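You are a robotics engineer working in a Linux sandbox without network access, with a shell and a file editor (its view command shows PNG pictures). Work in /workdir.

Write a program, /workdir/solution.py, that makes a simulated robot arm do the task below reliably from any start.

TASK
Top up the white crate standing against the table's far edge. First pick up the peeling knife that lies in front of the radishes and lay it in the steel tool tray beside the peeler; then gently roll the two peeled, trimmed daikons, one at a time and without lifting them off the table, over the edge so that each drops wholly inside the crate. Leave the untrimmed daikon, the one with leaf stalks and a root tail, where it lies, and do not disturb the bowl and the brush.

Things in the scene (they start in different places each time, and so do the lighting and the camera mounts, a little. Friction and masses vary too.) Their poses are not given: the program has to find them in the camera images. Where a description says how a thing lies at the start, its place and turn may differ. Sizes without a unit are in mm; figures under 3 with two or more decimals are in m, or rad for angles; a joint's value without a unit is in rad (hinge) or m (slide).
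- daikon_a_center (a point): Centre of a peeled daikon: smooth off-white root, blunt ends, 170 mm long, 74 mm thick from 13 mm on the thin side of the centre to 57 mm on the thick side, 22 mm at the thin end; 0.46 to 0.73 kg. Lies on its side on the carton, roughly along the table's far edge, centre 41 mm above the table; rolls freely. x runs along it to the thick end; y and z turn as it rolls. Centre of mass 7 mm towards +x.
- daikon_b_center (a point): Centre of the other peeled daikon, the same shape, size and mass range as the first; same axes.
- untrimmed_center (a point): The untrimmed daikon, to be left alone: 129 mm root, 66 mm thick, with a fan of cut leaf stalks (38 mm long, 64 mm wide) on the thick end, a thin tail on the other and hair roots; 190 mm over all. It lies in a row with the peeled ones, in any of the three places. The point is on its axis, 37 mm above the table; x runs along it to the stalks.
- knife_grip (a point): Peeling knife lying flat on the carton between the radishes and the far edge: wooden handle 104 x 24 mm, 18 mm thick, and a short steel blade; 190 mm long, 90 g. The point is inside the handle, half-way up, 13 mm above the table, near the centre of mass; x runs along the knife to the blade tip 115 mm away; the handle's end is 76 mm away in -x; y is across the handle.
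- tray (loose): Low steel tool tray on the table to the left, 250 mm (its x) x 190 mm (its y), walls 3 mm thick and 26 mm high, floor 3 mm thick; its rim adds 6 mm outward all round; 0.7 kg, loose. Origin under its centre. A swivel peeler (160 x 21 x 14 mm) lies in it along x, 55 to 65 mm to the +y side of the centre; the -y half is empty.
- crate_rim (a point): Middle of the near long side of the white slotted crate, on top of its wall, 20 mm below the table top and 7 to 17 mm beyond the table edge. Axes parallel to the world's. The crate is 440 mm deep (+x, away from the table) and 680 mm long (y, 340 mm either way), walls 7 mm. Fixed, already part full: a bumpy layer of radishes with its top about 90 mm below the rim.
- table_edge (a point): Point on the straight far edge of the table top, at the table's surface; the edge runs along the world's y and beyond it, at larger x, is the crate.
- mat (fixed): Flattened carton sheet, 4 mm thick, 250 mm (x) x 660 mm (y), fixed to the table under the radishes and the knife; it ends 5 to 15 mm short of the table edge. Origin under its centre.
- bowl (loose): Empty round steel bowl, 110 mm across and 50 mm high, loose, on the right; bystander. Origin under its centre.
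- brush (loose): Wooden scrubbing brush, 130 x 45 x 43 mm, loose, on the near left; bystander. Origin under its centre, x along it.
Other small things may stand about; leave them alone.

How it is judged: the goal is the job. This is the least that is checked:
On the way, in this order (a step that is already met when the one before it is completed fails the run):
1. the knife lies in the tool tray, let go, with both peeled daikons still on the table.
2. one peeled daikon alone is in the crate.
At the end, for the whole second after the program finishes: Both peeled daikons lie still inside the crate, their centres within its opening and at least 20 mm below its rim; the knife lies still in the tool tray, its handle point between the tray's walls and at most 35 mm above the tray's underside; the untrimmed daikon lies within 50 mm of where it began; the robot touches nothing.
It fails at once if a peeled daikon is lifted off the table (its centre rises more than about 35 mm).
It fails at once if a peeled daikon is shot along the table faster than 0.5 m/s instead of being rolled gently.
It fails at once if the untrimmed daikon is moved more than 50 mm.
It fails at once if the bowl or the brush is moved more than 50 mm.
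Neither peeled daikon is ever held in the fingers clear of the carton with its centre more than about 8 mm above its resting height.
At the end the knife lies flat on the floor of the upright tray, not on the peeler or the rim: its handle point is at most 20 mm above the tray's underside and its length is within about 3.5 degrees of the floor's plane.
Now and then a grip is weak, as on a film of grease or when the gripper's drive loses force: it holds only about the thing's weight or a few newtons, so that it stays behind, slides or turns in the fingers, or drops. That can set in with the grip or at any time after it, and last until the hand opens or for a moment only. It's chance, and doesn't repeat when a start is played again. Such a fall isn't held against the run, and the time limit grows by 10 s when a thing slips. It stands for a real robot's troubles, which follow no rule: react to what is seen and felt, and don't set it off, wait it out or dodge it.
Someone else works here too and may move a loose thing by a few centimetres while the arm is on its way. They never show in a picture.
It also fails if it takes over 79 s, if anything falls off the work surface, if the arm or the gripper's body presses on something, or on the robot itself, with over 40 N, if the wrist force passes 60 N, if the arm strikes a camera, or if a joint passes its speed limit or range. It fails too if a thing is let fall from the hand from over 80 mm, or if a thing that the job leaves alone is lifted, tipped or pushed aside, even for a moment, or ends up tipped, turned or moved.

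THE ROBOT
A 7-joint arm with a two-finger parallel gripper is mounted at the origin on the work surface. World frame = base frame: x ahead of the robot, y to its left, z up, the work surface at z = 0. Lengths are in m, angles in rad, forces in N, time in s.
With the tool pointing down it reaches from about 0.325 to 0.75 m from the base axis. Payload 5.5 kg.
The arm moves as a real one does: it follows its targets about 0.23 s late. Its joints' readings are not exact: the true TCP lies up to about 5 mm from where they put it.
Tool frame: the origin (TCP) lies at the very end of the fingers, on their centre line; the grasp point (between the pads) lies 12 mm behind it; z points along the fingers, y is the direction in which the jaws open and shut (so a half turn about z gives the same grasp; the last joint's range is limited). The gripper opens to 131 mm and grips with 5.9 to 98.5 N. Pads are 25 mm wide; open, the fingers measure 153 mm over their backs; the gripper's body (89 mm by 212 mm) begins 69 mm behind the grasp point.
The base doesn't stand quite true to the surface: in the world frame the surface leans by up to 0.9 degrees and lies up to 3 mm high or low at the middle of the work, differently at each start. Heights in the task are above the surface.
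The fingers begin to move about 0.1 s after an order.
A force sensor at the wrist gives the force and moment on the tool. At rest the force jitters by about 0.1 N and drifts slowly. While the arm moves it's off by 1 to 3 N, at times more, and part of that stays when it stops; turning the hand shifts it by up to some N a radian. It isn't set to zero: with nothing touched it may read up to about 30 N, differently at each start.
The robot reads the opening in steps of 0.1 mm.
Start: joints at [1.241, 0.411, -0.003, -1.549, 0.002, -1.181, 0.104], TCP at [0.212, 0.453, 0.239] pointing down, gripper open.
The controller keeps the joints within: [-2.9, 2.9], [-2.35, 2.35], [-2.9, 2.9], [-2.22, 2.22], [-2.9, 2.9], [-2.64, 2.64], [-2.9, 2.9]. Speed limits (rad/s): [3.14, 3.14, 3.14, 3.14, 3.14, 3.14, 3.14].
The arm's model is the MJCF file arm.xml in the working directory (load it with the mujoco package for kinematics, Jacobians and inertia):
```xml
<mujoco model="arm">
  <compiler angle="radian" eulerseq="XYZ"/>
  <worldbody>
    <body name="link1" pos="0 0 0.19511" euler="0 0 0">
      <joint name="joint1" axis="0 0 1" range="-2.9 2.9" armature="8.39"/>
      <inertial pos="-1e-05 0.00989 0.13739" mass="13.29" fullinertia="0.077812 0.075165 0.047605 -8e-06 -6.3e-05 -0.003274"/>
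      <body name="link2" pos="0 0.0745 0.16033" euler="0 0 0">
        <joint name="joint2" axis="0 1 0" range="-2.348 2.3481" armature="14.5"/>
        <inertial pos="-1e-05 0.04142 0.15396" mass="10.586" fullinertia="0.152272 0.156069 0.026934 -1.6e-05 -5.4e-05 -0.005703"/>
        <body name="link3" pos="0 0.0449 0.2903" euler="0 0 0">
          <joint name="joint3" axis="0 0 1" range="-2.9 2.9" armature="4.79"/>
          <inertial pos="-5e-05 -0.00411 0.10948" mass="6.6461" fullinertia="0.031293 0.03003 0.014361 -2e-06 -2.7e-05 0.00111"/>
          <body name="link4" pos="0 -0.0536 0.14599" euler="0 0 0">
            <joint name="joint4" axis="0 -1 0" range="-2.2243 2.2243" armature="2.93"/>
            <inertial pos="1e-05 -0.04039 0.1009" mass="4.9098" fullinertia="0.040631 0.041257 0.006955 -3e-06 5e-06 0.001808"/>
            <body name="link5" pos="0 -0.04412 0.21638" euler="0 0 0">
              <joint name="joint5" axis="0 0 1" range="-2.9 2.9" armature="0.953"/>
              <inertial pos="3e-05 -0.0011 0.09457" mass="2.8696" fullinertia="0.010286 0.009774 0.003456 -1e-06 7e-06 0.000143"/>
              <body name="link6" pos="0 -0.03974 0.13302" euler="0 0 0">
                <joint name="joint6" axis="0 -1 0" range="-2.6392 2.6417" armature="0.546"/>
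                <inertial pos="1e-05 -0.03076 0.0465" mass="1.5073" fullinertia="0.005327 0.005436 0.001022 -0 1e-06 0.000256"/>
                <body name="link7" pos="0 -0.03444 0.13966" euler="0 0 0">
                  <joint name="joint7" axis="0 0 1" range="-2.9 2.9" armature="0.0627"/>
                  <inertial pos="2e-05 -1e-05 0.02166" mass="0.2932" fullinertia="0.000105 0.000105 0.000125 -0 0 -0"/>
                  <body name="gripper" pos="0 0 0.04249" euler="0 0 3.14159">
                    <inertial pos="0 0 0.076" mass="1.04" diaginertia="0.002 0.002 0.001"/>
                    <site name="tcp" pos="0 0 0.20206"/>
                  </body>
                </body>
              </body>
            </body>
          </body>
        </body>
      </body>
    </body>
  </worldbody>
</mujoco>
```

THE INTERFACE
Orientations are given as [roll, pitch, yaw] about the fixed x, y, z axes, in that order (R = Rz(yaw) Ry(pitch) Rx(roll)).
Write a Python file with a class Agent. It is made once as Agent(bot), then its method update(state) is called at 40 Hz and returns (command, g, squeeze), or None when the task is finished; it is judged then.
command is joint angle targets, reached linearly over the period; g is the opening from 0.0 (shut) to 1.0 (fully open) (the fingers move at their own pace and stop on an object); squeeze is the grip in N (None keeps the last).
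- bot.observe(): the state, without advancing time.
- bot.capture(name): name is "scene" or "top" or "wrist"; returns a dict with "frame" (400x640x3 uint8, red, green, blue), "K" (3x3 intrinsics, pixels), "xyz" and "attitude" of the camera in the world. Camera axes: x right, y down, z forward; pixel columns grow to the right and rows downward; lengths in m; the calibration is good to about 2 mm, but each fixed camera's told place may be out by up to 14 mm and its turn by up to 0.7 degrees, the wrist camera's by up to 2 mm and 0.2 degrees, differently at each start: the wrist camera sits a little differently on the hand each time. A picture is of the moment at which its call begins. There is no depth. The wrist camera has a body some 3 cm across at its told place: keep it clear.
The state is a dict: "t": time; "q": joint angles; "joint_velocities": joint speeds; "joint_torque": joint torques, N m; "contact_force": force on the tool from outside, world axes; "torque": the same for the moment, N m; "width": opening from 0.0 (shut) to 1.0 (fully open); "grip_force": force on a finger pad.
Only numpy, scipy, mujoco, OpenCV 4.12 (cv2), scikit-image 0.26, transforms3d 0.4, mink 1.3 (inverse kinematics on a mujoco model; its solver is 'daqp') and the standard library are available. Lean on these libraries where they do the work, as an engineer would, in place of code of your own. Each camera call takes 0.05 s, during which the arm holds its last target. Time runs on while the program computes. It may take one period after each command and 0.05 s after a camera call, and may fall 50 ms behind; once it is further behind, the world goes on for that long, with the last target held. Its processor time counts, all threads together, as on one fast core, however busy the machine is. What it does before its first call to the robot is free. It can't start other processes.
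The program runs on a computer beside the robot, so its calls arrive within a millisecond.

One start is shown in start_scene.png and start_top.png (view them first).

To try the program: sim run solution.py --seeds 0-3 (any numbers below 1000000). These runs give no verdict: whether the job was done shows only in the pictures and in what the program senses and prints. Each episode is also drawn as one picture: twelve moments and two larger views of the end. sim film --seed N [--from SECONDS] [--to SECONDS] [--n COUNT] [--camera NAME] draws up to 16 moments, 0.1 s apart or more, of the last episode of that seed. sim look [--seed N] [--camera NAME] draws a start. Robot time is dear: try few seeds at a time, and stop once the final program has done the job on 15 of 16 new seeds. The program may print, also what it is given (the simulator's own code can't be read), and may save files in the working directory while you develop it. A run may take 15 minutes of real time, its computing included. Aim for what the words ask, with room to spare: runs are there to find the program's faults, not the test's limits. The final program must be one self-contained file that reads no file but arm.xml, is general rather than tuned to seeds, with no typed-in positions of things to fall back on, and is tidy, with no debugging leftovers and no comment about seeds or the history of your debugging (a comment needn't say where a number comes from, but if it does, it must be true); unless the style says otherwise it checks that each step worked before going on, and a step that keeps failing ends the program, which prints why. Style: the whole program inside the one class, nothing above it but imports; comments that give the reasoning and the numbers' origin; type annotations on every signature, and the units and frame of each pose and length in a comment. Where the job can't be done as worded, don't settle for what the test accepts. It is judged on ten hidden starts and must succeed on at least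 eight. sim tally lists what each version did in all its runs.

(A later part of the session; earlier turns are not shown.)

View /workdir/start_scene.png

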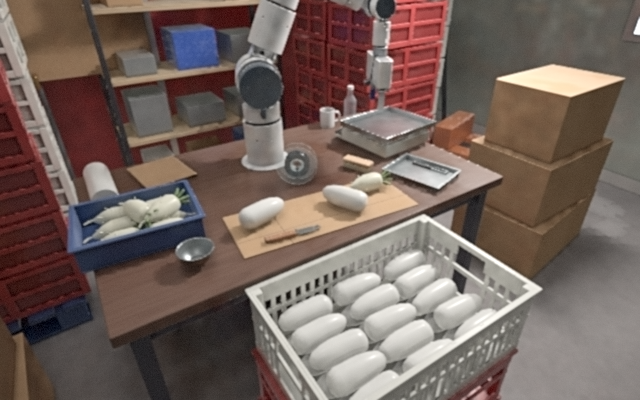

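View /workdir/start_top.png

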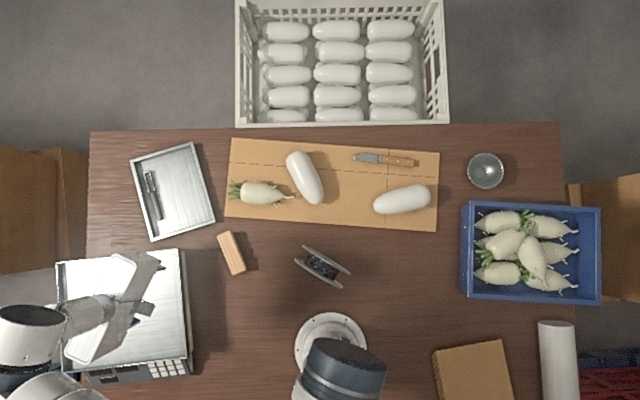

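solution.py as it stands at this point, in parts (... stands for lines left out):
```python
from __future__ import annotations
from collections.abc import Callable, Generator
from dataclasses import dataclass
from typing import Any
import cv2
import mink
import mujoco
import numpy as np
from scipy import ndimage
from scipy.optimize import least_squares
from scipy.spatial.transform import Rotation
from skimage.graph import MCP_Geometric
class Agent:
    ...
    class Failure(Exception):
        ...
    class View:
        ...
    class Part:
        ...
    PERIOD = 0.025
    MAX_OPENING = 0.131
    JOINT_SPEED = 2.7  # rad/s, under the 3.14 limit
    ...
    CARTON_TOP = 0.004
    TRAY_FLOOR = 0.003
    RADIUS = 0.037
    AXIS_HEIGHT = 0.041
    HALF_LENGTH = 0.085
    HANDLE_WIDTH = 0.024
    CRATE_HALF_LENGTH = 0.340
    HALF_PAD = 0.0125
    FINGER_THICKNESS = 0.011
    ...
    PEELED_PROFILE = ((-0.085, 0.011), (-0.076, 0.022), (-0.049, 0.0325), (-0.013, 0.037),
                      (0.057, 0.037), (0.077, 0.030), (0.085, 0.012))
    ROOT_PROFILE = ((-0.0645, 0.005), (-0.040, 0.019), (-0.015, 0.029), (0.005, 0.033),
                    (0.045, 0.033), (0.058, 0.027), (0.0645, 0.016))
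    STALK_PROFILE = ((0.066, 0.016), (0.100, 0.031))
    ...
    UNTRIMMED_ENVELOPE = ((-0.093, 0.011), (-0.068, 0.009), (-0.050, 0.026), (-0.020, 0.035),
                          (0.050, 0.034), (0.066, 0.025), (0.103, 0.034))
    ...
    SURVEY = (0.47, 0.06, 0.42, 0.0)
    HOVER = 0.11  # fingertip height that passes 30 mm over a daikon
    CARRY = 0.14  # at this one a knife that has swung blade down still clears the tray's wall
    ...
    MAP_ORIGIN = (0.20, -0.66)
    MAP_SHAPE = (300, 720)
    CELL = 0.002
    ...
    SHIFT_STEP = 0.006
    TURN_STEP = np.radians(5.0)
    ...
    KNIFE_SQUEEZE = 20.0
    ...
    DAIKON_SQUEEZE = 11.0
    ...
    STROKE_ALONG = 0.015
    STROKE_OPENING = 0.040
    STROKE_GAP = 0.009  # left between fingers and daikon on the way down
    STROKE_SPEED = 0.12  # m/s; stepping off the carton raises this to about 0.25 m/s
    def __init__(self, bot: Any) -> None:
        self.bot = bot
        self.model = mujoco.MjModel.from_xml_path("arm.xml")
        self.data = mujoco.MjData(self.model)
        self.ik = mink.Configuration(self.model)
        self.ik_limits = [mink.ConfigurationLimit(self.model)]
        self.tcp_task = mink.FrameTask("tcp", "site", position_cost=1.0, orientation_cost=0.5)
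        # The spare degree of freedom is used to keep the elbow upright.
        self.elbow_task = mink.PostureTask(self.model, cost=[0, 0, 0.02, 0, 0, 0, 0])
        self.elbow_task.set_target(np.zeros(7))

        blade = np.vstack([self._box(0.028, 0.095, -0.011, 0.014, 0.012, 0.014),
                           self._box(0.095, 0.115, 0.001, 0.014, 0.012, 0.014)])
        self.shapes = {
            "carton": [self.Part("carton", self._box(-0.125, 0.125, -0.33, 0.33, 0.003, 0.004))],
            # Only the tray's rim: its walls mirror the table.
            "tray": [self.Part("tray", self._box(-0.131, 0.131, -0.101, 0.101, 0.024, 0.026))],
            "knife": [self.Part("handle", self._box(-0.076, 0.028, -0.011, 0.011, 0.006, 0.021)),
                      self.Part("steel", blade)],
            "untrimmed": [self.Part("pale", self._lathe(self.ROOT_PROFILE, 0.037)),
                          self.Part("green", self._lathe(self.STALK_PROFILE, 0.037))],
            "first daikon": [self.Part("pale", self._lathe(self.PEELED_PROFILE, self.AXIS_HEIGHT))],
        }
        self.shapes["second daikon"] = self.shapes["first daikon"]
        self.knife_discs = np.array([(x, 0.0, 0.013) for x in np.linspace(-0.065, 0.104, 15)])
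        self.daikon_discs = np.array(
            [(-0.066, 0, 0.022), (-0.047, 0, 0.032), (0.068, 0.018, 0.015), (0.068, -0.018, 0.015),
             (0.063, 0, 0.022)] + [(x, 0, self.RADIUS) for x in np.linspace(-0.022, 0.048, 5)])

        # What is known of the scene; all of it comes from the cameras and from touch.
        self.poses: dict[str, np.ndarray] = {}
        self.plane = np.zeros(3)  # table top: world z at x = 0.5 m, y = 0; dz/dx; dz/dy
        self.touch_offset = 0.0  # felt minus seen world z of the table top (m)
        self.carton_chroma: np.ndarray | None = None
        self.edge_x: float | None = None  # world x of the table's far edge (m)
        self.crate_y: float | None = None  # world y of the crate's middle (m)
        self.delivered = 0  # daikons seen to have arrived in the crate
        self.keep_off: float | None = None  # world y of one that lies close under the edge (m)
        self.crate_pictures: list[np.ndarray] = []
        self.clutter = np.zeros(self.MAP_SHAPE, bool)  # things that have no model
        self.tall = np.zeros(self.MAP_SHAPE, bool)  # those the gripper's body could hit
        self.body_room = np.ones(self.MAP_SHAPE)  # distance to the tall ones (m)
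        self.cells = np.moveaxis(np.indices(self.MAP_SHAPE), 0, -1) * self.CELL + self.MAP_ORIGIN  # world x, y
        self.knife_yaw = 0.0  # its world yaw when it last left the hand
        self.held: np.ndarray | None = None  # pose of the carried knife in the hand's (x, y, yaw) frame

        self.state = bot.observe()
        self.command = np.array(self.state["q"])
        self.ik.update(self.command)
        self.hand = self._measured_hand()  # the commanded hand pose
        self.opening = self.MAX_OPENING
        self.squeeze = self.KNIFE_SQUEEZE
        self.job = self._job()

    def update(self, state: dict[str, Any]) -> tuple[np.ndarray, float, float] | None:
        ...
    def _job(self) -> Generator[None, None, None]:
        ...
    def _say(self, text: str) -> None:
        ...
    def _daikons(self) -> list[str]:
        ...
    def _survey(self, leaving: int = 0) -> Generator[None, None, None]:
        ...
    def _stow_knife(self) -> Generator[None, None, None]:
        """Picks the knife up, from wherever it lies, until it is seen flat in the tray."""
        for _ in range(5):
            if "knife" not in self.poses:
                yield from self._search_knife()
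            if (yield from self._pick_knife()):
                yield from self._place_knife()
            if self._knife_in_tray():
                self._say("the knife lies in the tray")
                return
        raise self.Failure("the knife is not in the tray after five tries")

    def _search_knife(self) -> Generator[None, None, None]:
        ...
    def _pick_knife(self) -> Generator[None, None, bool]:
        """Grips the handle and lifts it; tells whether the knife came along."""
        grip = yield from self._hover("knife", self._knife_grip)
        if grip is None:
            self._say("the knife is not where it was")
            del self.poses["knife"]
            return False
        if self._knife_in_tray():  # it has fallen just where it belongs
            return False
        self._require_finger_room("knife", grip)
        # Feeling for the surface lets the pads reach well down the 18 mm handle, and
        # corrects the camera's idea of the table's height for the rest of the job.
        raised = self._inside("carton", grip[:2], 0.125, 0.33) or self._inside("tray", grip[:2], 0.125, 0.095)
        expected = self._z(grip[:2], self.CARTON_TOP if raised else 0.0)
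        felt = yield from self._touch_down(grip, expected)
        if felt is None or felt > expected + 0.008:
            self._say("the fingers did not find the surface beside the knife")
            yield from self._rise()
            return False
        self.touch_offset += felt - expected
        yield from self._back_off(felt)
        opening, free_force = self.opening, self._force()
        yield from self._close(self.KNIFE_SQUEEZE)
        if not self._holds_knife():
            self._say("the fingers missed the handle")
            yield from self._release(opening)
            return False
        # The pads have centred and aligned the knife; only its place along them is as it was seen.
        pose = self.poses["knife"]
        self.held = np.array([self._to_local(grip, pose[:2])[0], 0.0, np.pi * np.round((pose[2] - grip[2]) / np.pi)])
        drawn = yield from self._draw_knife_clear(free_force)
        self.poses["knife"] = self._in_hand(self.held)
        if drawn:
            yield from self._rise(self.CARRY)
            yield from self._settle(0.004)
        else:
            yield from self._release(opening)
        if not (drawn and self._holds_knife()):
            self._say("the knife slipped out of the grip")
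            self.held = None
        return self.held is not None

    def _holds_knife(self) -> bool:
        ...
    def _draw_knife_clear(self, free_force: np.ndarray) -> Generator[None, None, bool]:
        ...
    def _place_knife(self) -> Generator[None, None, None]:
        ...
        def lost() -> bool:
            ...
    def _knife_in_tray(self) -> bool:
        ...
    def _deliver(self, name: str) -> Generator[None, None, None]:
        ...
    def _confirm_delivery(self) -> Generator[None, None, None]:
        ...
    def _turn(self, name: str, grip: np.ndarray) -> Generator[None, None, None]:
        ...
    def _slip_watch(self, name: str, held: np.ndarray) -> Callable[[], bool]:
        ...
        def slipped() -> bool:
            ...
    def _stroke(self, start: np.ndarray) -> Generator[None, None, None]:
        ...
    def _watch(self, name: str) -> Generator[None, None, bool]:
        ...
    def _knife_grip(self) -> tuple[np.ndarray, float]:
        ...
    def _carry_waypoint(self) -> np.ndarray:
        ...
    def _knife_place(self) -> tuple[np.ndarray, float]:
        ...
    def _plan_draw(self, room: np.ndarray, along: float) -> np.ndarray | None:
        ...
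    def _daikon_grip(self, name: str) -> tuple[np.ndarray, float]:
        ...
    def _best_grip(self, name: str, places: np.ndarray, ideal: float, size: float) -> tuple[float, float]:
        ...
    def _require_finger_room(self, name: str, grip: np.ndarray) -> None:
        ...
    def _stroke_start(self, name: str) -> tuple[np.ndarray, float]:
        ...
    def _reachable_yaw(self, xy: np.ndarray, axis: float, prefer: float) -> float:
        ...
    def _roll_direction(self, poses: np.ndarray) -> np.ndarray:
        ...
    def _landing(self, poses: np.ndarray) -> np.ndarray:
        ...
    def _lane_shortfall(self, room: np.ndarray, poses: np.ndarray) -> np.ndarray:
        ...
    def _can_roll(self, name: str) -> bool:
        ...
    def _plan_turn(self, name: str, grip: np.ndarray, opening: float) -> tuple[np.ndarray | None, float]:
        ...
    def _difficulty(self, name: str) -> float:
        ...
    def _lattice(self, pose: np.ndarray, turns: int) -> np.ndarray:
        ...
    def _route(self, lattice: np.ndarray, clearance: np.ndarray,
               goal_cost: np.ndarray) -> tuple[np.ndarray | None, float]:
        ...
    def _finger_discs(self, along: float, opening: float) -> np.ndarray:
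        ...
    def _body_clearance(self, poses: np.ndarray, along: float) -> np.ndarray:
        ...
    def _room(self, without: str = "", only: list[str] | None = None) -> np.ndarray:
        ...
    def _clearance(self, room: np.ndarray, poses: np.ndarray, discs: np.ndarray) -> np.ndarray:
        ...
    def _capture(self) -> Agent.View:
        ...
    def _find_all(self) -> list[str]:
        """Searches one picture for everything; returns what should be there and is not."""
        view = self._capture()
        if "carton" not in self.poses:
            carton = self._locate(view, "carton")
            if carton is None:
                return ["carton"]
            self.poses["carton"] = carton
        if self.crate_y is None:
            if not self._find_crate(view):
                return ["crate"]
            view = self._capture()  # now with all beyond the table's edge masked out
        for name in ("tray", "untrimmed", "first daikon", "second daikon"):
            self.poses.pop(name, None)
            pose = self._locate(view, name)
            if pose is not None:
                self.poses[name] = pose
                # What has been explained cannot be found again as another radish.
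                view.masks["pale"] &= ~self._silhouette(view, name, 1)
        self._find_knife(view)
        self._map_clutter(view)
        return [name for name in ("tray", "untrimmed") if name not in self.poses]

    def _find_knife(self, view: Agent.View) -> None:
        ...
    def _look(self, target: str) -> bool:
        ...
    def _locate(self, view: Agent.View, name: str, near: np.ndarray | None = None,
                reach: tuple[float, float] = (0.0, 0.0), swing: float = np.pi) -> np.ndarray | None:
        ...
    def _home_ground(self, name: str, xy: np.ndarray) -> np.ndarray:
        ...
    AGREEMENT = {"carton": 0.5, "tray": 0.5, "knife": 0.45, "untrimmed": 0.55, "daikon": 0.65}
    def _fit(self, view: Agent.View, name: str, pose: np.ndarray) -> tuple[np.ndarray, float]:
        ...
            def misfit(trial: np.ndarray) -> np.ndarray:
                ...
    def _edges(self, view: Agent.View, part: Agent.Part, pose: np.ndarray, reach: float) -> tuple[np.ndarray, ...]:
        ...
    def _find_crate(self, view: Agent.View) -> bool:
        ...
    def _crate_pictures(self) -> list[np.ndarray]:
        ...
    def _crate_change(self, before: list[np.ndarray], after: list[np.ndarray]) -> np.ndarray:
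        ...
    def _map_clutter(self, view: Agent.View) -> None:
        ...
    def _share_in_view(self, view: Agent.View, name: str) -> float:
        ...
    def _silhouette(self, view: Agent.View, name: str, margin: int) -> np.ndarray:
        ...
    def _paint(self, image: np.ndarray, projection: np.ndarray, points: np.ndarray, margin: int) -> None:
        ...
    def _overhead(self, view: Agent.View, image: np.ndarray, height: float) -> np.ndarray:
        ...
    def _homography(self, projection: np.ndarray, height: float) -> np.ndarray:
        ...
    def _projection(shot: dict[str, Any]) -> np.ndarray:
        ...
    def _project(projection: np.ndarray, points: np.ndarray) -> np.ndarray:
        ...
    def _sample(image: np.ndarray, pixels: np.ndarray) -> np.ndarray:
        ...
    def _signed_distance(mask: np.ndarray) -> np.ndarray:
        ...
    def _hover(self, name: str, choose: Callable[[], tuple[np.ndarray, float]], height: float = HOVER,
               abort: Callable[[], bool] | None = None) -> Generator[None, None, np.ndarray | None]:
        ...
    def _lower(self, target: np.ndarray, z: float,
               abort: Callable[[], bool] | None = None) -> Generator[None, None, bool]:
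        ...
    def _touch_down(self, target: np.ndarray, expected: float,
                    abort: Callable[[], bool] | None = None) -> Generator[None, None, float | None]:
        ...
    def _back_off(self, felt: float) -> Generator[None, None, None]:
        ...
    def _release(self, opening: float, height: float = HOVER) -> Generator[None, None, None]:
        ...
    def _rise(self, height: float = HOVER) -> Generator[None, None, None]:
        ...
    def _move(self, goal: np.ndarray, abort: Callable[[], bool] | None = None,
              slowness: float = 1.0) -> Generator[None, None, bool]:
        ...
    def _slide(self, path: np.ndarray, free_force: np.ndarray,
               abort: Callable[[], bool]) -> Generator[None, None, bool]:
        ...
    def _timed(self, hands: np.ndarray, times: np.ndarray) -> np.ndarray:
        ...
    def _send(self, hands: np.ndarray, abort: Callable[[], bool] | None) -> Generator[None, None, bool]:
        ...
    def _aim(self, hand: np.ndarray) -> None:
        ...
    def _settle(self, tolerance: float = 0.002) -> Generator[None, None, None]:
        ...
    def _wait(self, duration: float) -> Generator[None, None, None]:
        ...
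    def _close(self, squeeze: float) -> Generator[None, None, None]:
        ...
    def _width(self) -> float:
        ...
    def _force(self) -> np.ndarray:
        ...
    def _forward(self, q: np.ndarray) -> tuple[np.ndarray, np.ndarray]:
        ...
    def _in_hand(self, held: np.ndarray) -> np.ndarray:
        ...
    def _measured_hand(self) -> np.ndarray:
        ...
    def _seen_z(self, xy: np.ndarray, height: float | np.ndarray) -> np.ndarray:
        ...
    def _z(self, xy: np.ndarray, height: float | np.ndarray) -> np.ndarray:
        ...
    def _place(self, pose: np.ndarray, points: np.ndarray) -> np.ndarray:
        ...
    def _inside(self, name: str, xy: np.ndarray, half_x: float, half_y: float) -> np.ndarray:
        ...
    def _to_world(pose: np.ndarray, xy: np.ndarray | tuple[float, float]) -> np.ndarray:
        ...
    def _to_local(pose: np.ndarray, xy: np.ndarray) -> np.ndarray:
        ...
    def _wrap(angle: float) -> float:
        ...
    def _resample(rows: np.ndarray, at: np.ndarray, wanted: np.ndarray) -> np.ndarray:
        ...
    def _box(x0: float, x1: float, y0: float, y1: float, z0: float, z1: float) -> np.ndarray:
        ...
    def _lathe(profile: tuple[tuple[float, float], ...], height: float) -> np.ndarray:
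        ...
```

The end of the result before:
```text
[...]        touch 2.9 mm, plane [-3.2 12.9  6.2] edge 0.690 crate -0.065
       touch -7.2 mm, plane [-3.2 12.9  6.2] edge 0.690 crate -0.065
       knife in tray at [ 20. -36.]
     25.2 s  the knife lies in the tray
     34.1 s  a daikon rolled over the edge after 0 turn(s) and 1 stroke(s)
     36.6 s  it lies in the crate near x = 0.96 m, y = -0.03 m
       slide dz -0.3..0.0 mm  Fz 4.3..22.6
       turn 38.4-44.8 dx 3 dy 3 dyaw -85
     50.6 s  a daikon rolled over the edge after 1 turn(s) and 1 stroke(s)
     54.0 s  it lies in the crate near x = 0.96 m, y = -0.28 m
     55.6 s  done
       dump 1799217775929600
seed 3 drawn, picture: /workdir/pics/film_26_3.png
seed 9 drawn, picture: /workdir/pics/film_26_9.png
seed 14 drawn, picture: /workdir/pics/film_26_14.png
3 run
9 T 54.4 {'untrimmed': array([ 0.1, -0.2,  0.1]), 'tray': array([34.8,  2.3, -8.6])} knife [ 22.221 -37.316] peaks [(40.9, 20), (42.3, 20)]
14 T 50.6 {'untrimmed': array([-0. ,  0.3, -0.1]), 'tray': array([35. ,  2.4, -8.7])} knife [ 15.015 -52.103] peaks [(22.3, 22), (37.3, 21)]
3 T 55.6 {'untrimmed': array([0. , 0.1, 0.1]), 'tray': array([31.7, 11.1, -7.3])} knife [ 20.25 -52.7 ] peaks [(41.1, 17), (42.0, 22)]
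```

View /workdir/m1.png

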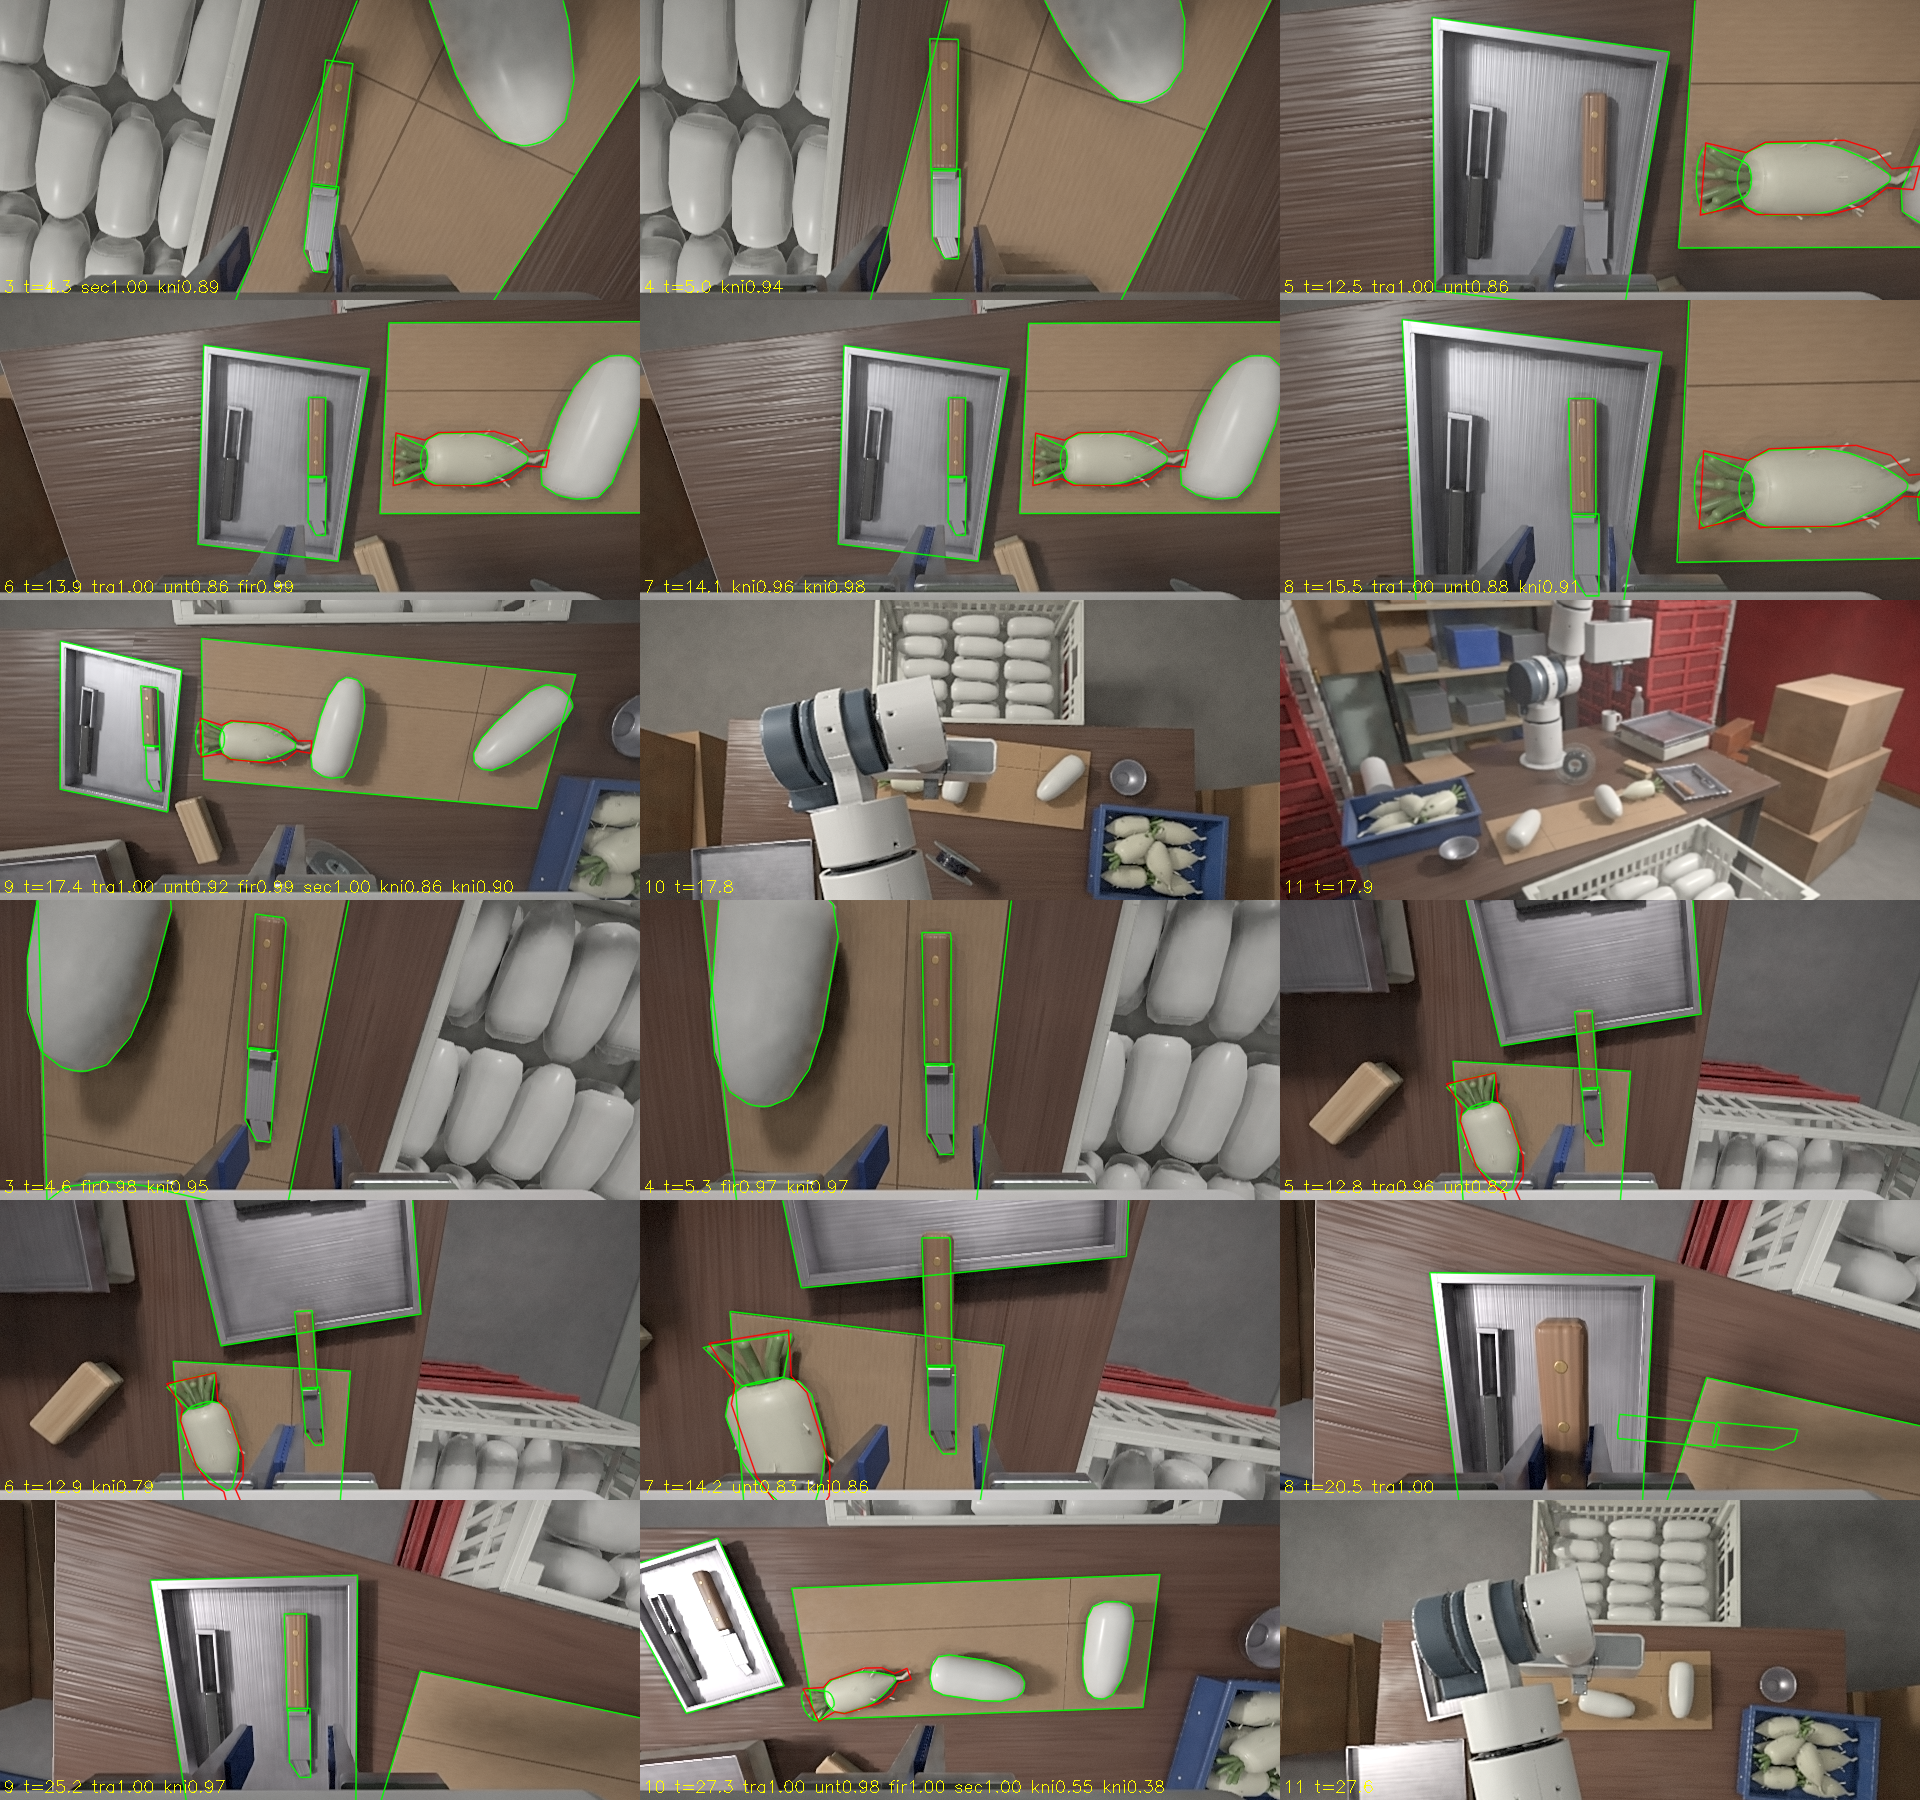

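```bash
cd /workdir; python - <<'E'
import pickle,numpy as np
np.set_printoptions(precision=1,suppress=True)
D=pickle.load(open('dev/s3.pkl','rb'))
for k,n,p,q in D['notes']:
    if n=='tray': print('%.1f'%D['shots'][k]['state']['t'],p*[1e3,1e3,57.3],q)
exec(open('dev/ed.py').read())
rep("        self.touch_offset += felt - expected\n",'''        if self._inside("carton", grip[:2], 0.10, 0.30):  # both fingers are sure to be on it
            self.touch_offset += felt - expected
''')
rep('''        self._find_knife(view)
        self._map''','''        if not self.stowed:
            self._find_knife(view)
        self._map''')
rep('''                self._say("the knife lies in the tray")
''','''                self._say("the knife lies in the tray")
                self.stowed = True
                del self.poses["knife"]  # from now on it counts as part of the tray
''')
rep("        self.delivered = 0 ","        self.stowed = False  # whether the knife has been seen lying in the tray\n        self.delivered = 0 ")
save()
E
cat solution.py
```

```text
2.4 [515.4 503.   14.3] 1.0
12.8 [515.  501.1  14.2] 0.9625668449197861
20.5 [515.8 501.5  14.2] 1.0
25.2 [512.7 510.5  15.5] 1.0
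27.3 [512.3 511.6  15.6] 1.0
35.6 [512.3 511.5  15.6] 1.0
52.3 [512.2 511.6  15.6] 1.0
from __future__ import annotations

from collections.abc import Callable, Generator
from dataclasses import dataclass
from typing import Any

import cv2
import mink
import mujoco
import numpy as np
from scipy import ndimage
from scipy.optimize import least_squares
from scipy.spatial.transform import Rotation
from skimage.graph import MCP_Geometric


class Agent:
    """Lays the knife in the tray, then rolls the two peeled daikons into the crate.

    Things are found by fitting their known shapes to wrist pictures, and are looked at
    again from close by before they are touched. A daikon can only roll square to its
    axis, so one that points the wrong way is first turned, and shifted as little as need
    be, while it rests on the carton; it is then rolled by a stroke of the fingers.

    Lengths are in m, angles in rad, forces in N and times in s throughout.
      pose:   (x, y, yaw) of a thing lying on the table, world frame.
      hand:   (x, y, z, yaw) of the TCP, world frame, fingers down; yaw is the heading of
              the tool's x axis, which points to the wrist camera's side.
      height: distance above the table top, which itself leans a little in the world frame.
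      discs:  rows of (x, y, radius) in a thing's own frame, covering its footprint.

    The job is written as generators that yield once per control period.
    """

    class Failure(Exception):
        """A step cannot be done; the message says why."""

    @dataclass
    class View:
        """A wrist picture, sorted by colour."""

        projection: np.ndarray  # 3 x 4, world point (m) to pixel
        seen: np.ndarray  # pixels that show the table rather than the hand or the crate
        masks: dict[str, np.ndarray]  # pixels of each colour class
        features: dict[str, np.ndarray]  # for each class, an image that falls across its outline
        brightness: np.ndarray

    @dataclass
    class Part:
        """A convex piece of a thing, all of one colour class."""

        colour: str
        points: np.ndarray  # n x 3 (m): x, y in the thing's frame, and height

    PERIOD = 0.025
    MAX_OPENING = 0.131
    JOINT_SPEED = 2.7  # rad/s, under the 3.14 limit

    # Heights and sizes (m) from the task's description.
    CARTON_TOP = 0.004
    TRAY_FLOOR = 0.003
    RADIUS = 0.037
    AXIS_HEIGHT = 0.041
    HALF_LENGTH = 0.085
    HANDLE_WIDTH = 0.024
    CRATE_HALF_LENGTH = 0.340
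    HALF_PAD = 0.0125
    FINGER_THICKNESS = 0.011

    # Profiles as (place along the axis, radius) in m: the described sizes, with the
    # stations between them read off close wrist pictures.
    PEELED_PROFILE = ((-0.085, 0.011), (-0.076, 0.022), (-0.049, 0.0325), (-0.013, 0.037),
                      (0.057, 0.037), (0.077, 0.030), (0.085, 0.012))
    ROOT_PROFILE = ((-0.0645, 0.005), (-0.040, 0.019), (-0.015, 0.029), (0.005, 0.033),
                    (0.045, 0.033), (0.058, 0.027), (0.0645, 0.016))
    STALK_PROFILE = ((0.066, 0.016), (0.100, 0.031))
    # The untrimmed daikon seen from above, with its stalks, hair roots and a tail bent
    # either way, as (place along the axis, half width) in m.
    UNTRIMMED_ENVELOPE = ((-0.093, 0.011), (-0.068, 0.009), (-0.050, 0.026), (-0.020, 0.035),
                          (0.050, 0.034), (0.066, 0.025), (0.103, 0.034))

    # From this hand pose the wrist camera's 90 degree view spans the table's whole far
    # side, including the crate's near rim.
    SURVEY = (0.47, 0.06, 0.42, 0.0)
    HOVER = 0.11  # fingertip height that passes 30 mm over a daikon
    CARRY = 0.14  # at this one a knife that has swung blade down still clears the tray's wall

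    # Overhead map: rows run along world x, columns along world y (m).
    MAP_ORIGIN = (0.20, -0.66)
    MAP_SHAPE = (300, 720)
    CELL = 0.002

    # Planning lattice. One turn step moves a daikon's end about as far as one shift step.
    SHIFT_STEP = 0.006
    TURN_STEP = np.radians(5.0)

    # Holds the 0.9 N knife many times over, yet lets it swivel flat if it lands end first.
    KNIFE_SQUEEZE = 20.0
    # Light enough that the pads slip rather than press a daikon hard into the carton, yet
    # several times the 2 N that sliding one takes.
    DAIKON_SQUEEZE = 11.0

    # The stroke, in the daikon's frame (m): both fingers meet the cylindrical part, one on
    # each side of the centre of mass.
    STROKE_ALONG = 0.015
    STROKE_OPENING = 0.040
    STROKE_GAP = 0.009  # left between fingers and daikon on the way down
    STROKE_SPEED = 0.12  # m/s; stepping off the carton raises this to about 0.25 m/s

    def __init__(self, bot: Any) -> None:
        self.bot = bot
        self.model = mujoco.MjModel.from_xml_path("arm.xml")
        self.data = mujoco.MjData(self.model)
        self.ik = mink.Configuration(self.model)
        self.ik_limits = [mink.ConfigurationLimit(self.model)]
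        self.tcp_task = mink.FrameTask("tcp", "site", position_cost=1.0, orientation_cost=0.5)
        # The spare degree of freedom is used to keep the elbow upright.
        self.elbow_task = mink.PostureTask(self.model, cost=[0, 0, 0.02, 0, 0, 0, 0])
        self.elbow_task.set_target(np.zeros(7))

        blade = np.vstack([self._box(0.028, 0.095, -0.011, 0.014, 0.012, 0.014),
                           self._box(0.095, 0.115, 0.001, 0.014, 0.012, 0.014)])
        self.shapes = {
            "carton": [self.Part("carton", self._box(-0.125, 0.125, -0.33, 0.33, 0.003, 0.004))],
            # Only the tray's rim: its walls mirror the table.
            "tray": [self.Part("tray", self._box(-0.131, 0.131, -0.101, 0.101, 0.024, 0.026))],
            "knife": [self.Part("handle", self._box(-0.076, 0.028, -0.011, 0.011, 0.006, 0.021)),
                      self.Part("steel", blade)],
            "untrimmed": [self.Part("pale", self._lathe(self.ROOT_PROFILE, 0.037)),
                          self.Part("green", self._lathe(self.STALK_PROFILE, 0.037))],
            "first daikon": [self.Part("pale", self._lathe(self.PEELED_PROFILE, self.AXIS_HEIGHT))],
        }
        self.shapes["second daikon"] = self.shapes["first daikon"]
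        self.knife_discs = np.array([(x, 0.0, 0.013) for x in np.linspace(-0.065, 0.104, 15)])
        self.daikon_discs = np.array(
            [(-0.066, 0, 0.022), (-0.047, 0, 0.032), (0.068, 0.018, 0.015), (0.068, -0.018, 0.015),
             (0.063, 0, 0.022)] + [(x, 0, self.RADIUS) for x in np.linspace(-0.022, 0.048, 5)])

        # What is known of the scene; all of it comes from the cameras and from touch.
        self.poses: dict[str, np.ndarray] = {}
        self.plane = np.zeros(3)  # table top: world z at x = 0.5 m, y = 0; dz/dx; dz/dy
        self.touch_offset = 0.0  # felt minus seen world z of the table top (m)
        self.carton_chroma: np.ndarray | None = None
        self.edge_x: float | None = None  # world x of the table's far edge (m)
        self.crate_y: float | None = None  # world y of the crate's middle (m)
        self.stowed = False  # whether the knife has been seen lying in the tray
        self.delivered = 0  # daikons seen to have arrived in the crate
        self.keep_off: float | None = None  # world y of one that lies close under the edge (m)
        self.crate_pictures: list[np.ndarray] = []
        self.clutter = np.zeros(self.MAP_SHAPE, bool)  # things that have no model
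        self.tall = np.zeros(self.MAP_SHAPE, bool)  # those the gripper's body could hit
        self.body_room = np.ones(self.MAP_SHAPE)  # distance to the tall ones (m)
        self.cells = np.moveaxis(np.indices(self.MAP_SHAPE), 0, -1) * self.CELL + self.MAP_ORIGIN  # world x, y
        self.knife_yaw = 0.0  # its world yaw when it last left the hand
        self.held: np.ndarray | None = None  # pose of the carried knife in the hand's (x, y, yaw) frame

        self.state = bot.observe()
        self.command = np.array(self.state["q"])
        self.ik.update(self.command)
        self.hand = self._measured_hand()  # the commanded hand pose
        self.opening = self.MAX_OPENING
        self.squeeze = self.KNIFE_SQUEEZE
        self.job = self._job()

    def update(self, state: dict[str, Any]) -> tuple[np.ndarray, float, float] | None:
        self.state = state
        try:
            next(self.job)
        except StopIteration:
            return None
        return self.command, self.opening / self.MAX_OPENING, self.squeeze

    # ------------------------------------------------------------------ the job

    def _job(self) -> Generator[None, None, None]:
        try:
            yield from self._survey()
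            yield from self._stow_knife()
            yield from self._survey()
            self.crate_pictures = self._crate_pictures()
            for _ in range(4):
                if self._daikons():
                    yield from self._deliver(min(self._daikons(), key=self._difficulty))
                    yield from self._confirm_delivery()
            if self._daikons():
                raise self.Failure("a peeled daikon is still on the table")
            yield from self._wait(1.5)  # for rocking in the crate that is too slight to see
            self._say("done")
        except self.Failure as reason:
            self._say(f"giving up: {reason}")
            yield from self._rise()
            yield from self._settle()

    def _say(self, text: str) -> None:
        print(f"{self.state['t']:5.1f} s  {text}")

    def _daikons(self) -> list[str]:
        """Names of the peeled daikons that are on the table."""
        return [name for name in self.poses if name.endswith("daikon")]

    def _survey(self, leaving: int = 0) -> Generator[None, None, None]:
        """Finds everything afresh from high above; some daikons may just have left the table."""
        yield from self._rise()
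        self.opening = 0.0  # shut fingers hide the least
        # Further tries are from a little aside, which shifts glare and what the hand hides.
        for aside in (0.0, -0.05, 0.05):
            yield from self._move(np.add(self.SURVEY, (0.0, aside, 0.0, 0.0)))
            yield from self._settle()
            missing = self._find_all()
            if not missing and len(self._daikons()) < 2 - self.delivered - leaving:
                missing = ["peeled daikons"]
            if not missing:
                return
        raise self.Failure(f"cannot find the {' or the '.join(missing)}")

    def _stow_knife(self) -> Generator[None, None, None]:
        """Picks the knife up, from wherever it lies, until it is seen flat in the tray."""
        for _ in range(5):
            if "knife" not in self.poses:
                yield from self._search_knife()
            if (yield from self._pick_knife()):
                yield from self._place_knife()
            if self._knife_in_tray():
                self._say("the knife lies in the tray")
                self.stowed = True
                del self.poses["knife"]  # from now on it counts as part of the tray
                return
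        raise self.Failure("the knife is not in the tray after five tries")

    def _search_knife(self) -> Generator[None, None, None]:
        """Looks for a lost knife, first below the hand and then all over the table."""
        yield from self._rise(0.26)
        yield from self._settle()
        self._look("tray")
        self._find_knife(self._capture())
        if "knife" not in self.poses:
            yield from self._survey()
        if "knife" not in self.poses:
            raise self.Failure("cannot find the knife")

    def _pick_knife(self) -> Generator[None, None, bool]:
        """Grips the handle and lifts it; tells whether the knife came along."""
        grip = yield from self._hover("knife", self._knife_grip)
        if grip is None:
            self._say("the knife is not where it was")
            del self.poses["knife"]
            return False
        if self._knife_in_tray():  # it has fallen just where it belongs
            return False
        self._require_finger_room("knife", grip)
        # Feeling for the surface lets the pads reach well down the 18 mm handle, and
        # corrects the camera's idea of the table's height for the rest of the job.
        raised = self._inside("carton", grip[:2], 0.125, 0.33) or self._inside("tray", grip[:2], 0.125, 0.095)
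        expected = self._z(grip[:2], self.CARTON_TOP if raised else 0.0)
        felt = yield from self._touch_down(grip, expected)
        if felt is None or felt > expected + 0.008:
            self._say("the fingers did not find the surface beside the knife")
            yield from self._rise()
            return False
        if self._inside("carton", grip[:2], 0.10, 0.30):  # both fingers are sure to be on it
            self.touch_offset += felt - expected
        yield from self._back_off(felt)
        opening, free_force = self.opening, self._force()
        yield from self._close(self.KNIFE_SQUEEZE)
        if not self._holds_knife():
            self._say("the fingers missed the handle")
            yield from self._release(opening)
            return False
        # The pads have centred and aligned the knife; only its place along them is as it was seen.
        pose = self.poses["knife"]
        self.held = np.array([self._to_local(grip, pose[:2])[0], 0.0, np.pi * np.round((pose[2] - grip[2]) / np.pi)])
        drawn = yield from self._draw_knife_clear(free_force)
        self.poses["knife"] = self._in_hand(self.held)
        if drawn:
            yield from self._rise(self.CARRY)
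            yield from self._settle(0.004)
        else:
            yield from self._release(opening)
        if not (drawn and self._holds_knife()):
            self._say("the knife slipped out of the grip")
            self.held = None
        return self.held is not None

    def _holds_knife(self) -> bool:
        # The handle measures 24 mm across, or 18 mm if it has turned on its side.
        return 0.015 < self._width() < 0.031

    def _draw_knife_clear(self, free_force: np.ndarray) -> Generator[None, None, bool]:
        """Slides the gripped knife out from under any radish that lifting it would catch.

        Tells whether it is free to be lifted.
        """
        pose = self.poses["knife"]
        room = self._room(only=["untrimmed"] + self._daikons())
        if self._clearance(room, pose, self.knife_discs) > 0.006:
            return True
        self._say("drawing the knife out from beside a radish")
        path = self._plan_draw(room, self._to_local(pose, self.hand[:2])[0])
        if path is None:
            yield from self._release(self.HANDLE_WIDTH + 0.010)
            raise self.Failure("the knife is boxed in by the radishes")
        drawn = yield from self._slide(path, free_force, self._slip_watch("knife", self.held))
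        yield from self._settle()
        return drawn
< truncated lines 312-1005 >
...m), widened by a margin in pixels."""
        hull = cv2.convexHull(np.round(self._project(projection, points)).astype(np.int32))
        cv2.fillConvexPoly(image, hull, 1)
        cv2.polylines(image, [hull], True, 1, 2 * margin)

    def _overhead(self, view: Agent.View, image: np.ndarray, height: float) -> np.ndarray:
        """An image redrawn on the map, taking all that it shows to lie at one height."""
        return cv2.warpPerspective(image.astype(np.float32), self._homography(view.projection, height),
                                   self.MAP_SHAPE[::-1], flags=cv2.INTER_LINEAR | cv2.WARP_INVERSE_MAP)

    def _homography(self, projection: np.ndarray, height: float) -> np.ndarray:
        """From a map cell (column, row) at some height to a pixel."""
        x, y = self.MAP_ORIGIN
        z = self._seen_z(np.array(self.MAP_ORIGIN), height)
        return projection @ np.array([[0.0, self.CELL, x], [self.CELL, 0.0, y],
                                      [self.CELL * self.plane[2], self.CELL * self.plane[1], z], [0.0, 0.0, 1.0]])

    @staticmethod
    def _projection(shot: dict[str, Any]) -> np.ndarray:
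        to_camera = Rotation.from_euler("xyz", shot["attitude"]).as_matrix().T
        return np.asarray(shot["K"]) @ np.c_[to_camera, -to_camera @ shot["xyz"]]

    @staticmethod
    def _project(projection: np.ndarray, points: np.ndarray) -> np.ndarray:
        """Pixels (column, row) of world points (m)."""
        rays = points @ projection[:, :3].T + projection[:, 3]
        return rays[:, :2] / np.maximum(rays[:, 2:], 0.01)

    @staticmethod
    def _sample(image: np.ndarray, pixels: np.ndarray) -> np.ndarray:
        """An image's values at (column, row) positions; zero outside it."""
        return ndimage.map_coordinates(image, np.moveaxis(pixels, -1, 0)[::-1], output=float, order=1)

    @staticmethod
    def _signed_distance(mask: np.ndarray) -> np.ndarray:
        """Distance in cells to a mask's border: positive outside, negative inside."""
        outside, inside = (cv2.distanceTransform(side.astype(np.uint8), cv2.DIST_L2, 5) for side in (~mask, mask))
        return np.clip(np.where(mask, 0.5 - inside, outside - 0.5), -500.0, 500.0)

    # ------------------------------------------------------------------ moving

    def _hover(self, name: str, choose: Callable[[], tuple[np.ndarray, float]], height: float = HOVER,
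               abort: Callable[[], bool] | None = None) -> Generator[None, None, np.ndarray | None]:
        """Looks at a thing from above a chosen hand (x, y, yaw), and chooses again until the choice stands.

        Returns the last choice, or None if the thing is not seen or the move was aborted.
        """
        previous = None
        for _ in range(4):
            target, self.opening = choose()
            if previous is not None and np.all(np.abs(target - previous) < (0.012, 0.012, 0.15)):
                return target
            previous = target
            # From here the camera sees from 45 mm behind the TCP to 160 mm ahead of it, so
            # the hand stands back to have the whole thing in view.
            ahead = self._to_local(target, self.poses[name][:2])[0]
            xy = self._to_world(target, (np.clip(ahead - 0.06, -0.07, 0.0) * (self.held is None), 0.0))
            yield from self._rise()
            if not (yield from self._move(np.array([*xy, self._z(xy, height), target[2]]), abort)):
                return None
            yield from self._settle(0.004)
            if not self._look(name):
                return None
        return None

    def _lower(self, target: np.ndarray, z: float,
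               abort: Callable[[], bool] | None = None) -> Generator[None, None, bool]:
        """Goes straight down to a world z at a hand (x, y, yaw); False if something is in the way."""
        force = self._force()
        yield from self._move(np.array([*target[:2], self.hand[2], target[2]]))
        yield from self._settle(0.008)
        # The wrist sensor is off by up to 3 N in motion; 7 N is a real contact.
        clear = yield from self._move(np.array([*target[:2], z, target[2]]), slowness=1.5, abort=lambda: bool(
            self._force()[2] - force[2] > 7.0 or (abort is not None and abort())))
        if clear:
            yield from self._settle(0.003)
        return clear

    def _touch_down(self, target: np.ndarray, expected: float,
                    abort: Callable[[], bool] | None = None) -> Generator[None, None, float | None]:
        """Goes down at a hand (x, y, yaw) until it touches; returns the TCP's world z there."""
        if not (yield from self._lower(target, expected + 0.007, abort)):
            return None
        force = self._force()
        # At 12 mm/s the arm's lag carries the force to about 15 N before the retreat takes hold.
        while self.hand[2] > expected - 0.014:
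            if self._force()[2] - force[2] > 3.0:
                return float(self._measured_hand()[2])
            self._aim(self.hand - (0.0, 0.0, 0.012 * self.PERIOD, 0.0))
            yield
        return None

    def _back_off(self, felt: float) -> Generator[None, None, None]:
        """Brings the fingertips 3 mm off a surface that they touch at a world z."""
        # The joints stick until the target is some 5 mm away, so it first overshoots.
        self._aim(np.array([*self.hand[:2], felt + 0.009, self.hand[3]]))
        for _ in range(20):
            if self._measured_hand()[2] > felt + 0.0005:
                break
            yield
        self._aim(np.array([*self.hand[:2], felt + 0.003, self.hand[3]]))
        yield from self._wait(0.35)

    def _release(self, opening: float, height: float = HOVER) -> Generator[None, None, None]:
        """Opens the fingers and takes them straight up to a height."""
        self.opening = opening
        yield from self._wait(0.35)
        yield from self._rise(height)

    def _rise(self, height: float = HOVER) -> Generator[None, None, None]:
        z = float(self._z(self.hand[:2], height))
        if self.hand[2] < z - 0.005:
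            # A brisk start would throw the fingers some 5 mm sideways, among the things.
            yield from self._move(np.array([*self.hand[:2], z, self.hand[3]]), slowness=1.5)

    def _move(self, goal: np.ndarray, abort: Callable[[], bool] | None = None,
              slowness: float = 1.0) -> Generator[None, None, bool]:
        """Moves the hand in a straight line, with least jerk; False if aborted."""
        start = self.hand.copy()
        distance = np.linalg.norm(goal[:3] - start[:3])
        swing = np.arctan2(goal[1], goal[0]) - np.arctan2(start[1], start[0])
        twist = max(abs(goal[3] - start[3] - swing), abs(goal[3] - start[3]))
        # A least-jerk move peaks at 1.875 times its mean speed and at 5.77 d / T^2. Limits:
        # 0.6 m/s and 1.6 m/s^2 for the TCP, 2.3 rad/s and 10 rad/s^2 for the last joint.
        duration = slowness * max(1.875 * distance / 0.6, np.sqrt(5.77 * distance / 1.6),
                                  1.875 * twist / 2.3, np.sqrt(5.77 * twist / 10.0))
        u = np.linspace(0.0, 1.0, int(duration / self.PERIOD) + 2)[1:, None]
        return (yield from self._send(start + (goal - start) * u ** 3 * (10 - 15 * u + 6 * u ** 2), abort))

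    def _slide(self, path: np.ndarray, free_force: np.ndarray,
               abort: Callable[[], bool]) -> Generator[None, None, bool]:
        """Takes a gripped thing along a path of poses at 0.07 m/s, leaving it resting on the table.

        The arm is stiff and its joints stick, so at a fixed height it bears down with tens
        of newtons. Its height therefore gives way until it presses with about 3 N, which is
        the sensor's error in motion: the fingers then carry none of the thing's weight.
        """
        xy = self._to_world(path, self._to_local(path[0], self.hand[:2]))
        hands = np.c_[xy, self.hand[2] + self._z(xy, 0.0) - self._z(self.hand[:2], 0.0),
                      self.hand[3] + path[:, 2] - path[0, 2]]
        steps = np.diff(hands, axis=0) * (1.0, 1.0, 1.0, self.SHIFT_STEP / self.TURN_STEP)
        give = 0.0
        for hand in self._timed(hands, np.r_[0.0, np.cumsum(np.linalg.norm(steps, axis=1))] / 0.07):
            excess = self._force()[2] - free_force[2] - 3.0
            give = np.clip(give + 0.0003 * excess * self.PERIOD, -0.001, 0.0025)  # 0.3 mm/s per N
            if not (yield from self._send([hand + (0.0, 0.0, give, 0.0)], abort)):
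                return False
        return True

    def _timed(self, hands: np.ndarray, times: np.ndarray) -> np.ndarray:
        """One hand pose per period, passing the given ones at their times and easing in and out."""
        clock = np.clip(np.arange(-0.1, times[-1] + 0.15, self.PERIOD), 0.0, times[-1])
        return self._resample(hands, times, ndimage.uniform_filter1d(clock, 9, mode="nearest"))

    def _send(self, hands: np.ndarray, abort: Callable[[], bool] | None) -> Generator[None, None, bool]:
        """Commands one hand pose per period. On abort the arm is held where it actually is."""
        for hand in hands:
            if abort is not None and abort():
                self._aim(self._measured_hand())
                yield
                return False
            self._aim(hand)
            yield
        return True

    def _aim(self, hand: np.ndarray) -> None:
        """Sets the joint targets for a hand pose."""
        self.hand = np.array(hand, float)
        self.tcp_task.set_target(mink.SE3.from_rotation_and_translation(
            mink.SO3.from_rpy_radians(np.pi, 0.0, self.hand[3]), self.hand[:3]))
        for _ in range(2):
            self.ik.integrate_inplace(mink.solve_ik(self.ik, [self.tcp_task, self.elbow_task], 1.0, "daqp",
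                                                    damping=1e-6, limits=self.ik_limits), 1.0)
        step = self.ik.q - self.command
        self.command = self.command + step / max(1.0, np.abs(step).max() / (self.JOINT_SPEED * self.PERIOD))

    def _settle(self, tolerance: float = 0.002) -> Generator[None, None, None]:
        """Waits, 0.8 s at most, for the lagging arm to come within a tolerance (m) of its target."""
        for _ in range(32):
            error = self._measured_hand() - self.hand
            if np.linalg.norm(error[:3]) < tolerance and abs(error[3]) < 5.0 * tolerance:
                return
            yield

    def _wait(self, duration: float) -> Generator[None, None, None]:
        for _ in range(round(duration / self.PERIOD)):
            yield

    def _close(self, squeeze: float) -> Generator[None, None, None]:
        """Shuts the fingers and waits until they have stopped."""
        self.opening, self.squeeze = 0.0, squeeze
        yield from self._wait(0.2)  # they start 0.1 s late
        for _ in range(12):
            before = self._width()
            yield from self._wait(0.1)
            if abs(self._width() - before) < 0.0005:
                return

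    def _width(self) -> float:
        """Measured opening (m)."""
        return float(self.state["width"]) * self.MAX_OPENING

    def _force(self) -> np.ndarray:
        """Wrist force (N, world axes). It has an unknown offset, so only its changes mean anything."""
        return np.array(self.state["contact_force"])

    def _forward(self, q: np.ndarray) -> tuple[np.ndarray, np.ndarray]:
        """The TCP's world position (m) and rotation matrix at these joint angles."""
        self.data.qpos[:] = q
        mujoco.mj_kinematics(self.model, self.data)
        tcp = self.data.site("tcp")
        return tcp.xpos.copy(), tcp.xmat.reshape(3, 3).copy()

    def _in_hand(self, held: np.ndarray) -> np.ndarray:
        """Pose of a thing, given its pose in the frame of the hand's (x, y, yaw)."""
        hand = self._measured_hand()[[0, 1, 3]]
        return np.array([*self._to_world(hand, held[:2]), hand[2] + held[2]])

    def _measured_hand(self) -> np.ndarray:
        position, rotation = self._forward(self.state["q"])
        yaw = np.arctan2(rotation[1, 0], rotation[0, 0])
        # Of the equivalent yaws, the one that the first and last joints really amount to.
        rough = self.state["q"][0] - self.state["q"][6]
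        return np.array([*position, rough + self._wrap(yaw - rough)])

    # ------------------------------------------------------------------ geometry

    def _seen_z(self, xy: np.ndarray, height: float | np.ndarray) -> np.ndarray:
        """World z (m) at a height above the table at world (x, y), as the camera has it."""
        return self.plane[0] + (xy - np.array([0.5, 0.0])) @ self.plane[1:] + height

    def _z(self, xy: np.ndarray, height: float | np.ndarray) -> np.ndarray:
        """The same for the fingertips, corrected by what they have felt."""
        return self._seen_z(xy, height) + self.touch_offset

    def _place(self, pose: np.ndarray, points: np.ndarray) -> np.ndarray:
        """World points (m) of a thing's own points (x, y, height)."""
        xy = self._to_world(pose, points[:, :2])
        return np.column_stack([xy, self._seen_z(xy, points[:, 2])])

    def _inside(self, name: str, xy: np.ndarray, half_x: float, half_y: float) -> np.ndarray:
        """Whether world (x, y) points lie in a rectangle centred on a thing."""
        return np.all(np.abs(self._to_local(self.poses[name], xy)) < (half_x, half_y), axis=-1)

    @staticmethod
    def _to_world(pose: np.ndarray, xy: np.ndarray | tuple[float, float]) -> np.ndarray:
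        """World (x, y) of points in a pose's frame; either argument may be an array of them."""
        x, y = np.moveaxis(np.asarray(xy), -1, 0)
        cos, sin = np.cos(pose[..., 2]), np.sin(pose[..., 2])
        return pose[..., :2] + np.stack([cos * x - sin * y, sin * x + cos * y], -1)

    @staticmethod
    def _to_local(pose: np.ndarray, xy: np.ndarray) -> np.ndarray:
        """World (x, y) points in a pose's frame."""
        cos, sin = np.cos(pose[2]), np.sin(pose[2])
        return (xy - pose[:2]) @ np.array([[cos, -sin], [sin, cos]])

    @staticmethod
    def _wrap(angle: float) -> float:
        return (angle + np.pi) % (2 * np.pi) - np.pi

    @staticmethod
    def _resample(rows: np.ndarray, at: np.ndarray, wanted: np.ndarray) -> np.ndarray:
        return np.column_stack([np.interp(wanted, at, column) for column in rows.T])

    @staticmethod
    def _box(x0: float, x1: float, y0: float, y1: float, z0: float, z1: float) -> np.ndarray:
        """A box's eight corners (m), the first four going round its bottom."""
        return np.array([(x, y, z) for z in (z0, z1) for x, y in ((x0, y0), (x1, y0), (x1, y1), (x0, y1))])

    @staticmethod
    def _lathe(profile: tuple[tuple[float, float], ...], height: float) -> np.ndarray:
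        """Points (m) on a round body whose axis runs along x at some height."""
        angles = np.linspace(0.0, 2 * np.pi, 24, endpoint=False)
        return np.array([(x, r * np.cos(a), height + r * np.sin(a)) for x, r in profile for a in angles])
```

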